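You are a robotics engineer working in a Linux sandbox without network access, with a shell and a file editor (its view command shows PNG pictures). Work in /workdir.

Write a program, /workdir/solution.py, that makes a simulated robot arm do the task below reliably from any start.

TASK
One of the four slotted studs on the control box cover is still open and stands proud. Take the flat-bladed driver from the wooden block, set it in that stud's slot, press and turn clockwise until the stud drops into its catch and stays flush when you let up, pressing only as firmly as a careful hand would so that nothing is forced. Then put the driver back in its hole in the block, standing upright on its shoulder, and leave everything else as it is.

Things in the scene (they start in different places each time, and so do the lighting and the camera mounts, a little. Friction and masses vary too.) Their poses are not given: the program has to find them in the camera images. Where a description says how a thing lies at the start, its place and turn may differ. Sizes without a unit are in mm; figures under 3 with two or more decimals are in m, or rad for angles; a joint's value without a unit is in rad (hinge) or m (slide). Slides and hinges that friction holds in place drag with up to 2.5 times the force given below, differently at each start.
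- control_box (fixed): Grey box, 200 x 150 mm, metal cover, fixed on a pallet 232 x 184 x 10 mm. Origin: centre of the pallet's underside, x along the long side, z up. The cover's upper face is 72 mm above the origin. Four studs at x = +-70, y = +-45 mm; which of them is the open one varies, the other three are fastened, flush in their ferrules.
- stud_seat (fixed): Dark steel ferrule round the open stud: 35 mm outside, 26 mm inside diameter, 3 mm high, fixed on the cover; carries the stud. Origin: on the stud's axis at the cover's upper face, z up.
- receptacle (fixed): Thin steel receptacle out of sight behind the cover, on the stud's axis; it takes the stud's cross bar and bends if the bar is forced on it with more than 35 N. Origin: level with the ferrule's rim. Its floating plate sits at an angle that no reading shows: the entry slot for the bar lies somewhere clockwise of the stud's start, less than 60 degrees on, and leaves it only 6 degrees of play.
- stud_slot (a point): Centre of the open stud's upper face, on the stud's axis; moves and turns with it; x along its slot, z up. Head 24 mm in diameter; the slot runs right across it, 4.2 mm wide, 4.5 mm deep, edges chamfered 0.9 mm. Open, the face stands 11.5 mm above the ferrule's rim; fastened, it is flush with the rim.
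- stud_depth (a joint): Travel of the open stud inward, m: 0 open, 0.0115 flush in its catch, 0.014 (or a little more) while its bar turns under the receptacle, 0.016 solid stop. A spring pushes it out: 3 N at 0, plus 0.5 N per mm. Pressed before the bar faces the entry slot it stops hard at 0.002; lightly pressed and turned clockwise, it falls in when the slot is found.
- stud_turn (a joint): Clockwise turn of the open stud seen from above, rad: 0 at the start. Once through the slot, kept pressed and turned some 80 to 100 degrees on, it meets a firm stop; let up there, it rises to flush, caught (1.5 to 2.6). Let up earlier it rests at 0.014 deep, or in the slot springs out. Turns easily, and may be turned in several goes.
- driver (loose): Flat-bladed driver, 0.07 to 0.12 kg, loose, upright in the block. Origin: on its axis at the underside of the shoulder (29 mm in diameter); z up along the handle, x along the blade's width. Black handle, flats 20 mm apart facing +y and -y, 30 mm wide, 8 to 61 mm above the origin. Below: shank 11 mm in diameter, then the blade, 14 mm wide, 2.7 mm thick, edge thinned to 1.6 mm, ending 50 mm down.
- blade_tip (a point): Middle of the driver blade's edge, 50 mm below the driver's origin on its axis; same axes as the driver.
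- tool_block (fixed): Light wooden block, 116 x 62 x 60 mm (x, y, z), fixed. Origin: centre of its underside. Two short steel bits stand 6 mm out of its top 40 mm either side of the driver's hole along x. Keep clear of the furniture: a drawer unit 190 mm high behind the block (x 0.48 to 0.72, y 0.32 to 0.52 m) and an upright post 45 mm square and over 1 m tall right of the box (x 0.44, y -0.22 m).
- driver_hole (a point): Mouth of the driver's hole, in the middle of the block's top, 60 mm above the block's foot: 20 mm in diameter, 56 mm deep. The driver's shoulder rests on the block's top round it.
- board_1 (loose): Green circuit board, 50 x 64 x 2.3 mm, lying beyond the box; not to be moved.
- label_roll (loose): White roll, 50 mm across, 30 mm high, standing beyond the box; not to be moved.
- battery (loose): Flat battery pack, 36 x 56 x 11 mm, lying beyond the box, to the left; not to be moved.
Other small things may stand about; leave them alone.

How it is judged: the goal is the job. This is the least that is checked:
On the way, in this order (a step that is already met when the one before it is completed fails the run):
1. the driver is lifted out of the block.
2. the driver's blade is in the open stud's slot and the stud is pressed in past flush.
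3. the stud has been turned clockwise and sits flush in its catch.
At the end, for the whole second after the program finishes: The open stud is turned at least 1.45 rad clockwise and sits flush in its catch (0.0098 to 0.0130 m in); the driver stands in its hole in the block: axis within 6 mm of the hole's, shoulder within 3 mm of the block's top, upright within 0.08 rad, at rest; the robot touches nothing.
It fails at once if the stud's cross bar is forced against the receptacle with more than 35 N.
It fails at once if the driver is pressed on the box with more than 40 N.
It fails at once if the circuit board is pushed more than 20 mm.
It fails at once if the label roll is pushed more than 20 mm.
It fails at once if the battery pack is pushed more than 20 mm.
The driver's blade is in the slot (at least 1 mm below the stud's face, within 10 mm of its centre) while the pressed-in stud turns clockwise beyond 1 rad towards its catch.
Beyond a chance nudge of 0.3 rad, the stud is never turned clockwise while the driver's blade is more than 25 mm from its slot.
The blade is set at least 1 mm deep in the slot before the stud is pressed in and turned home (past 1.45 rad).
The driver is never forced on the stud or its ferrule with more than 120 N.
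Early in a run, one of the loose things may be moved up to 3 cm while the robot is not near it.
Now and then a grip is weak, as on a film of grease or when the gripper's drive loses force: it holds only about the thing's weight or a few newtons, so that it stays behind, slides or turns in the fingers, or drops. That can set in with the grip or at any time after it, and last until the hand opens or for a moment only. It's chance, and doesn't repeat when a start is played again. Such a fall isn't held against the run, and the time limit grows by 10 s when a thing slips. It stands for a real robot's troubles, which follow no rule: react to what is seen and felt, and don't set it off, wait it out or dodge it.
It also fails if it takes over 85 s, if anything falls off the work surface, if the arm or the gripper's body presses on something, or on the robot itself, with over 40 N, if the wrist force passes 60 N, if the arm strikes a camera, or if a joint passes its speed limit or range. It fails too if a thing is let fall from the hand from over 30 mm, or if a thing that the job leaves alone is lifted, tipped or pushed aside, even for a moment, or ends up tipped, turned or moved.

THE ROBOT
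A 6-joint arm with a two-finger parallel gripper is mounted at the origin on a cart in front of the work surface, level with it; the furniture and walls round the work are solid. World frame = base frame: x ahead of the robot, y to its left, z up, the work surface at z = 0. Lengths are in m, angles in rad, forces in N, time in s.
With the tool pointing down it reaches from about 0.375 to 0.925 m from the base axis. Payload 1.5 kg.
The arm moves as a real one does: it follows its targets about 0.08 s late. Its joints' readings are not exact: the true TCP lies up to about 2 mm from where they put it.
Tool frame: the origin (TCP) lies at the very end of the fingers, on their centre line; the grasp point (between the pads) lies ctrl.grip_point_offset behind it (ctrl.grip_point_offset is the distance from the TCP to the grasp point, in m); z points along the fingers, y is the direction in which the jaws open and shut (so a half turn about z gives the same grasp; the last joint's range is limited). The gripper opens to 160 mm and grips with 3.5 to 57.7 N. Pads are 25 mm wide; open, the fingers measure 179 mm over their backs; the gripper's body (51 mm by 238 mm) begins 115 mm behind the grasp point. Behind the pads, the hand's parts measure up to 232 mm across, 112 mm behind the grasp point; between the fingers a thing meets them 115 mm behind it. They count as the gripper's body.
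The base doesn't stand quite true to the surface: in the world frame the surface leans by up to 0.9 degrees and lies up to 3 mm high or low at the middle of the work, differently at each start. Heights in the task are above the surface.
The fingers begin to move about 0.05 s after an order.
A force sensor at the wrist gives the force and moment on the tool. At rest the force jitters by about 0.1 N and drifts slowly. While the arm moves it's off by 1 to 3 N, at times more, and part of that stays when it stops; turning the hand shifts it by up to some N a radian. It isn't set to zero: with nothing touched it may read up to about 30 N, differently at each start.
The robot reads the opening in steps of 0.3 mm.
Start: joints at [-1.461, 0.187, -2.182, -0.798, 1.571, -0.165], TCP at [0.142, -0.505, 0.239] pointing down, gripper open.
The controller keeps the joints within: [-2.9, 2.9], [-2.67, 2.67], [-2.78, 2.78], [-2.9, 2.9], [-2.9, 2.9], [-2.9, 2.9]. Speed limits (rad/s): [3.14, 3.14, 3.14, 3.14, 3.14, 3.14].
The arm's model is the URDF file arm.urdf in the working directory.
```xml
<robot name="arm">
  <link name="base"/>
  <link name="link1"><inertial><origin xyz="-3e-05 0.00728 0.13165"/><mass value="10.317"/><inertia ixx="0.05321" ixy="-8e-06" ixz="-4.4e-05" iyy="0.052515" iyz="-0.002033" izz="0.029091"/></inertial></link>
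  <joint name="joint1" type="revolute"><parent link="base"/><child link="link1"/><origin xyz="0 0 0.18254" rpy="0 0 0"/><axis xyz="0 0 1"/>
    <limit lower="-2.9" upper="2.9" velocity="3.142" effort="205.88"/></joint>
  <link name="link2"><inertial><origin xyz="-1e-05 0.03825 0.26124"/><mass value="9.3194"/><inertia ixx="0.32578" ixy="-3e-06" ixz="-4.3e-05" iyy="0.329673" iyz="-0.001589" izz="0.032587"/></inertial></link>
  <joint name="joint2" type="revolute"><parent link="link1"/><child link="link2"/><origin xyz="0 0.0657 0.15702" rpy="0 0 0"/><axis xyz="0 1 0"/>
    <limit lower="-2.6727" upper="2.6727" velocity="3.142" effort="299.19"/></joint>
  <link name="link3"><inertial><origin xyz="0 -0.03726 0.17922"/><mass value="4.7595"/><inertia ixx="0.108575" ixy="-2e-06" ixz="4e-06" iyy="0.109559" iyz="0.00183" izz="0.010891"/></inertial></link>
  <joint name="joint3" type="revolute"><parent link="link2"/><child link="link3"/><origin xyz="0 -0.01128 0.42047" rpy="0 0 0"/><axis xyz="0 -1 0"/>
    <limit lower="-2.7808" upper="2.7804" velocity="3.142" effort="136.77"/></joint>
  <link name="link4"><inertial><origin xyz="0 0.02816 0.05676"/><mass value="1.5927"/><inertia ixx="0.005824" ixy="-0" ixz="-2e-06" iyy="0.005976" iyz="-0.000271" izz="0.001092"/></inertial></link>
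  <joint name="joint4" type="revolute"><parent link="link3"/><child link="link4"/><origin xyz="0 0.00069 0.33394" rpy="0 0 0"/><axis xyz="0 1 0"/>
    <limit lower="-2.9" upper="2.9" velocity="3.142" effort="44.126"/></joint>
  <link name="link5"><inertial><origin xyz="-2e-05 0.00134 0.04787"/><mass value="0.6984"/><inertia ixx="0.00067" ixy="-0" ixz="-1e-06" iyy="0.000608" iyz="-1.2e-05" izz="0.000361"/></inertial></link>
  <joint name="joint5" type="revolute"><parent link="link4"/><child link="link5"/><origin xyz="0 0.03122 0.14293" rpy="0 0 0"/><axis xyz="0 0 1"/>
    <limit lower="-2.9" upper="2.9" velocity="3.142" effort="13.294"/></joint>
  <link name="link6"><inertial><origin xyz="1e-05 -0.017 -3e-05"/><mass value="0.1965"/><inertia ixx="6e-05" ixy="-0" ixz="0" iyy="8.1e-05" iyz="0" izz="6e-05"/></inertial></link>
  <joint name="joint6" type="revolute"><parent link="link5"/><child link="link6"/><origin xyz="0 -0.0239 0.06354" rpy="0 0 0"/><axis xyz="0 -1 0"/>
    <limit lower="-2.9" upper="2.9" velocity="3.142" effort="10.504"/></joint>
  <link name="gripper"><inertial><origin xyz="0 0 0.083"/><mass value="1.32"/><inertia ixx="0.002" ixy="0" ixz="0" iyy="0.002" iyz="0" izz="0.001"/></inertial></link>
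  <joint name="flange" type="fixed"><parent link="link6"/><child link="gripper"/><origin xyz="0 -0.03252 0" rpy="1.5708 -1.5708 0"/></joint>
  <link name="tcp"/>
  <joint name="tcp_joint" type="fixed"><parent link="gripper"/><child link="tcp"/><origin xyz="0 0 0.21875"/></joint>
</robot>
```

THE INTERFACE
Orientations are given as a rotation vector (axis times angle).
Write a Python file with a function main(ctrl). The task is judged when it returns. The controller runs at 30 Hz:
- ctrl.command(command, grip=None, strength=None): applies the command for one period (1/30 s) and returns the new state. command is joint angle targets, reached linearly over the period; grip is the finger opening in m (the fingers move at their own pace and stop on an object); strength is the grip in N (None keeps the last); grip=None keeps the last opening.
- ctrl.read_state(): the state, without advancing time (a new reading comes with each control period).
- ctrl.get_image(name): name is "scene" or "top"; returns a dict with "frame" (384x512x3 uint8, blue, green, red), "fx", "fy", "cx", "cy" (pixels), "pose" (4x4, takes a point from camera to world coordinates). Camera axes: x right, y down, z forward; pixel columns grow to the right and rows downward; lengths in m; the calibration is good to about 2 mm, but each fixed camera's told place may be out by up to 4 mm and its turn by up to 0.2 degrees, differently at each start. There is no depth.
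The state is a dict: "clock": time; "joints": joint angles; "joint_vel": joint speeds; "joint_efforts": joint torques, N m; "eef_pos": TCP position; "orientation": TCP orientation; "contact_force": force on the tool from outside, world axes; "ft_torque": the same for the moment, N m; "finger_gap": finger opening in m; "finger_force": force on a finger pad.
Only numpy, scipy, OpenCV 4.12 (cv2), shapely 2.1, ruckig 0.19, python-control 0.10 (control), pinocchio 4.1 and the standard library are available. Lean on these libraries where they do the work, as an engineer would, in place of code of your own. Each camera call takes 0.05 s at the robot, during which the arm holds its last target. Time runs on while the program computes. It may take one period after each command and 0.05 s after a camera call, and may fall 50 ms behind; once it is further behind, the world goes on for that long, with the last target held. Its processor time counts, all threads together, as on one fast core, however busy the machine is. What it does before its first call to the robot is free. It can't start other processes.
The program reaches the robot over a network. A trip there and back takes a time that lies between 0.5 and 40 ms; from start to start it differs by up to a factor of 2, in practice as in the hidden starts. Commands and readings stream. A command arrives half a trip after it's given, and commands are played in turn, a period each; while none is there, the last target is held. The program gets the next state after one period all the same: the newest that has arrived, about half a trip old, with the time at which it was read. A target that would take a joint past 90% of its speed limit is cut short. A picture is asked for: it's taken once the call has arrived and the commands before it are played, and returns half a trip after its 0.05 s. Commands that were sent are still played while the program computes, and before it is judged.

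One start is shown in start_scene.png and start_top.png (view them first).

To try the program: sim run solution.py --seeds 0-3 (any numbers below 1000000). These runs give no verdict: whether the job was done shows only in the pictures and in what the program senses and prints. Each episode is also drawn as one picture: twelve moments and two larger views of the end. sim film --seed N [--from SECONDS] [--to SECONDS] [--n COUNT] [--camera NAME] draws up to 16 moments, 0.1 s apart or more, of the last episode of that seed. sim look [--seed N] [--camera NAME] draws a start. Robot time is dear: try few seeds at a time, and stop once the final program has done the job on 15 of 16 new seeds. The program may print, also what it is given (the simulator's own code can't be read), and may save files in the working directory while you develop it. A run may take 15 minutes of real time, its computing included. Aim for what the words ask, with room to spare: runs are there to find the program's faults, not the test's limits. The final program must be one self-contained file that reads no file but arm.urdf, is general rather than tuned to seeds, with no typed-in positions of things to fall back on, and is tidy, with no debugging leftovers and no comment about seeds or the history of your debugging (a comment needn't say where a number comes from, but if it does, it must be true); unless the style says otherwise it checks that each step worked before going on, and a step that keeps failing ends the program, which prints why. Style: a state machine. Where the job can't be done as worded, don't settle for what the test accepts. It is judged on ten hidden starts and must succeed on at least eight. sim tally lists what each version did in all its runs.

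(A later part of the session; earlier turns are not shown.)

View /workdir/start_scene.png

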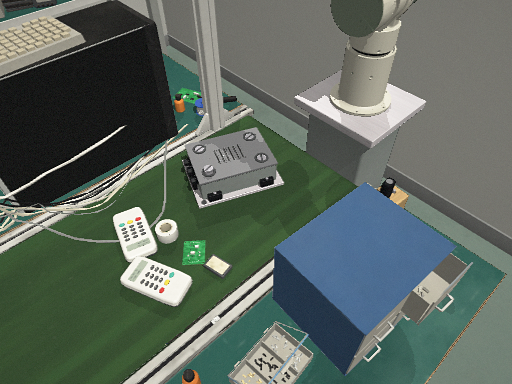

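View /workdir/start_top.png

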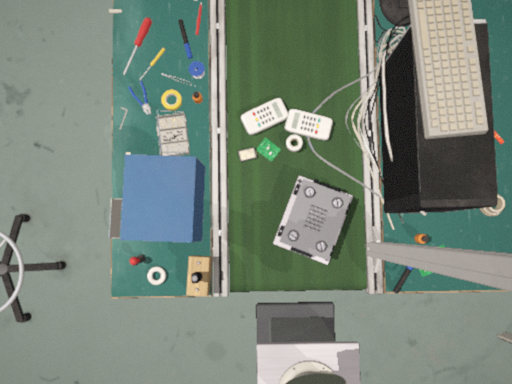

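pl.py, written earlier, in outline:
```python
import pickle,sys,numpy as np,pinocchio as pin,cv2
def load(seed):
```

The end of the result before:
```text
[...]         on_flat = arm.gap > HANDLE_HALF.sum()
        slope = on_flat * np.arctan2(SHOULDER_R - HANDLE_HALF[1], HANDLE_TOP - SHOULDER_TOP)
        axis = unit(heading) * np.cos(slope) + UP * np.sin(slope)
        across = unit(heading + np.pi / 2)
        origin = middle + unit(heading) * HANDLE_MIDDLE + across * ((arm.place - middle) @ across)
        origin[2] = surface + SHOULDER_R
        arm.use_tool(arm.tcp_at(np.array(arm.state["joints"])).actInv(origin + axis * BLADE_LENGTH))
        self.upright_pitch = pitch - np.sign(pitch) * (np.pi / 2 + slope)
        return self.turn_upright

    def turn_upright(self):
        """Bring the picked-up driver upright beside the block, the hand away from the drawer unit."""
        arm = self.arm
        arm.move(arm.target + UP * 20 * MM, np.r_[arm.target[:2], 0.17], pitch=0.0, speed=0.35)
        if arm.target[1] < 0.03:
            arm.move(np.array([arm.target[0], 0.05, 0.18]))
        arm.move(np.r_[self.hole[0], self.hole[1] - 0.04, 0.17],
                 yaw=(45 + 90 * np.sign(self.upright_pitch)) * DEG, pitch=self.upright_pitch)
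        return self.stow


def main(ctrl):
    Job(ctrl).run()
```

```bash
cd /workdir; cat > dr.py <<'E'
from pl import *
import glob
for f in sorted(glob.glob('data/r*.pkl')):
    s=int(f[6:9]);L=load(s);free=(L['p'][:,2]>.15)&(L['t']>9)&(L['gap']<.021)&(L['gap']>.019)
    v=np.r_[0,np.linalg.norm(np.diff(L['p'],axis=0),axis=1)*30]
    near=free&(np.hypot(L['p'][:,0]-.39,L['p'][:,1]-.33)>.15)
    F=L['F'][near];slow=(v[near]<.04)
    print(s,'Fz range slow %.1f'%np.ptp(np.percentile(F[slow,2],[5,95])),'F span',np.ptp(F,axis=0).round(1), 'min finger force %.0f'%L['ff'][near].min())
E
python3 dr.py
```

```text
0 Fz range slow 0.8 F span [4.  2.6 2.1] min finger force 41
1 Fz range slow 0.7 F span [3.7 3.1 3. ] min finger force 46
2 Fz range slow 1.0 F span [3.  3.4 3.3] min finger force 45
3 Fz range slow 1.0 F span [3.4 3.6 3.2] min finger force 39
4 Fz range slow 0.9 F span [2.6 3.7 3.6] min finger force 38
5 Fz range slow 0.8 F span [2.7 3.2 3.2] min finger force 40
6 Fz range slow 1.0 F span [3.3 3.6 2.9] min finger force 40
7 Fz range slow 0.6 F span [2.6 3.2 3.2] min finger force 38
8 Fz range slow 0.6 F span [2.9 3.4 5.8] min finger force 69
9 Fz range slow 1.9 F span [3.3 4.  3.6] min finger force 0
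10 Fz range slow 1.1 F span [2.6 4.2 3.4] min finger force 39
11 Fz range slow 0.6 F span [4.2 4.4 3.4] min finger force 42
12 Fz range slow 1.0 F span [2.8 3.6 3.4] min finger force 43
13 Fz range slow 1.1 F span [3.8 3.8 8.4] min finger force 0
14 Fz range slow 0.8 F span [2.7 3.1 3. ] min finger force 40
15 Fz range slow 0.7 F span [2.  4.1 2.7] min finger force 29
16 Fz range slow 0.9 F span [3.9 3.9 3.1] min finger force 38
17 Fz range slow 0.9 F span [3.2 2.7 3.1] min finger force 10
119 Fz range slow 0.7 F span [3.5 4.5 2.9] min finger force 38
169 Fz range slow 1.2 F span [3.6 4.6 5.2] min finger force 38
```

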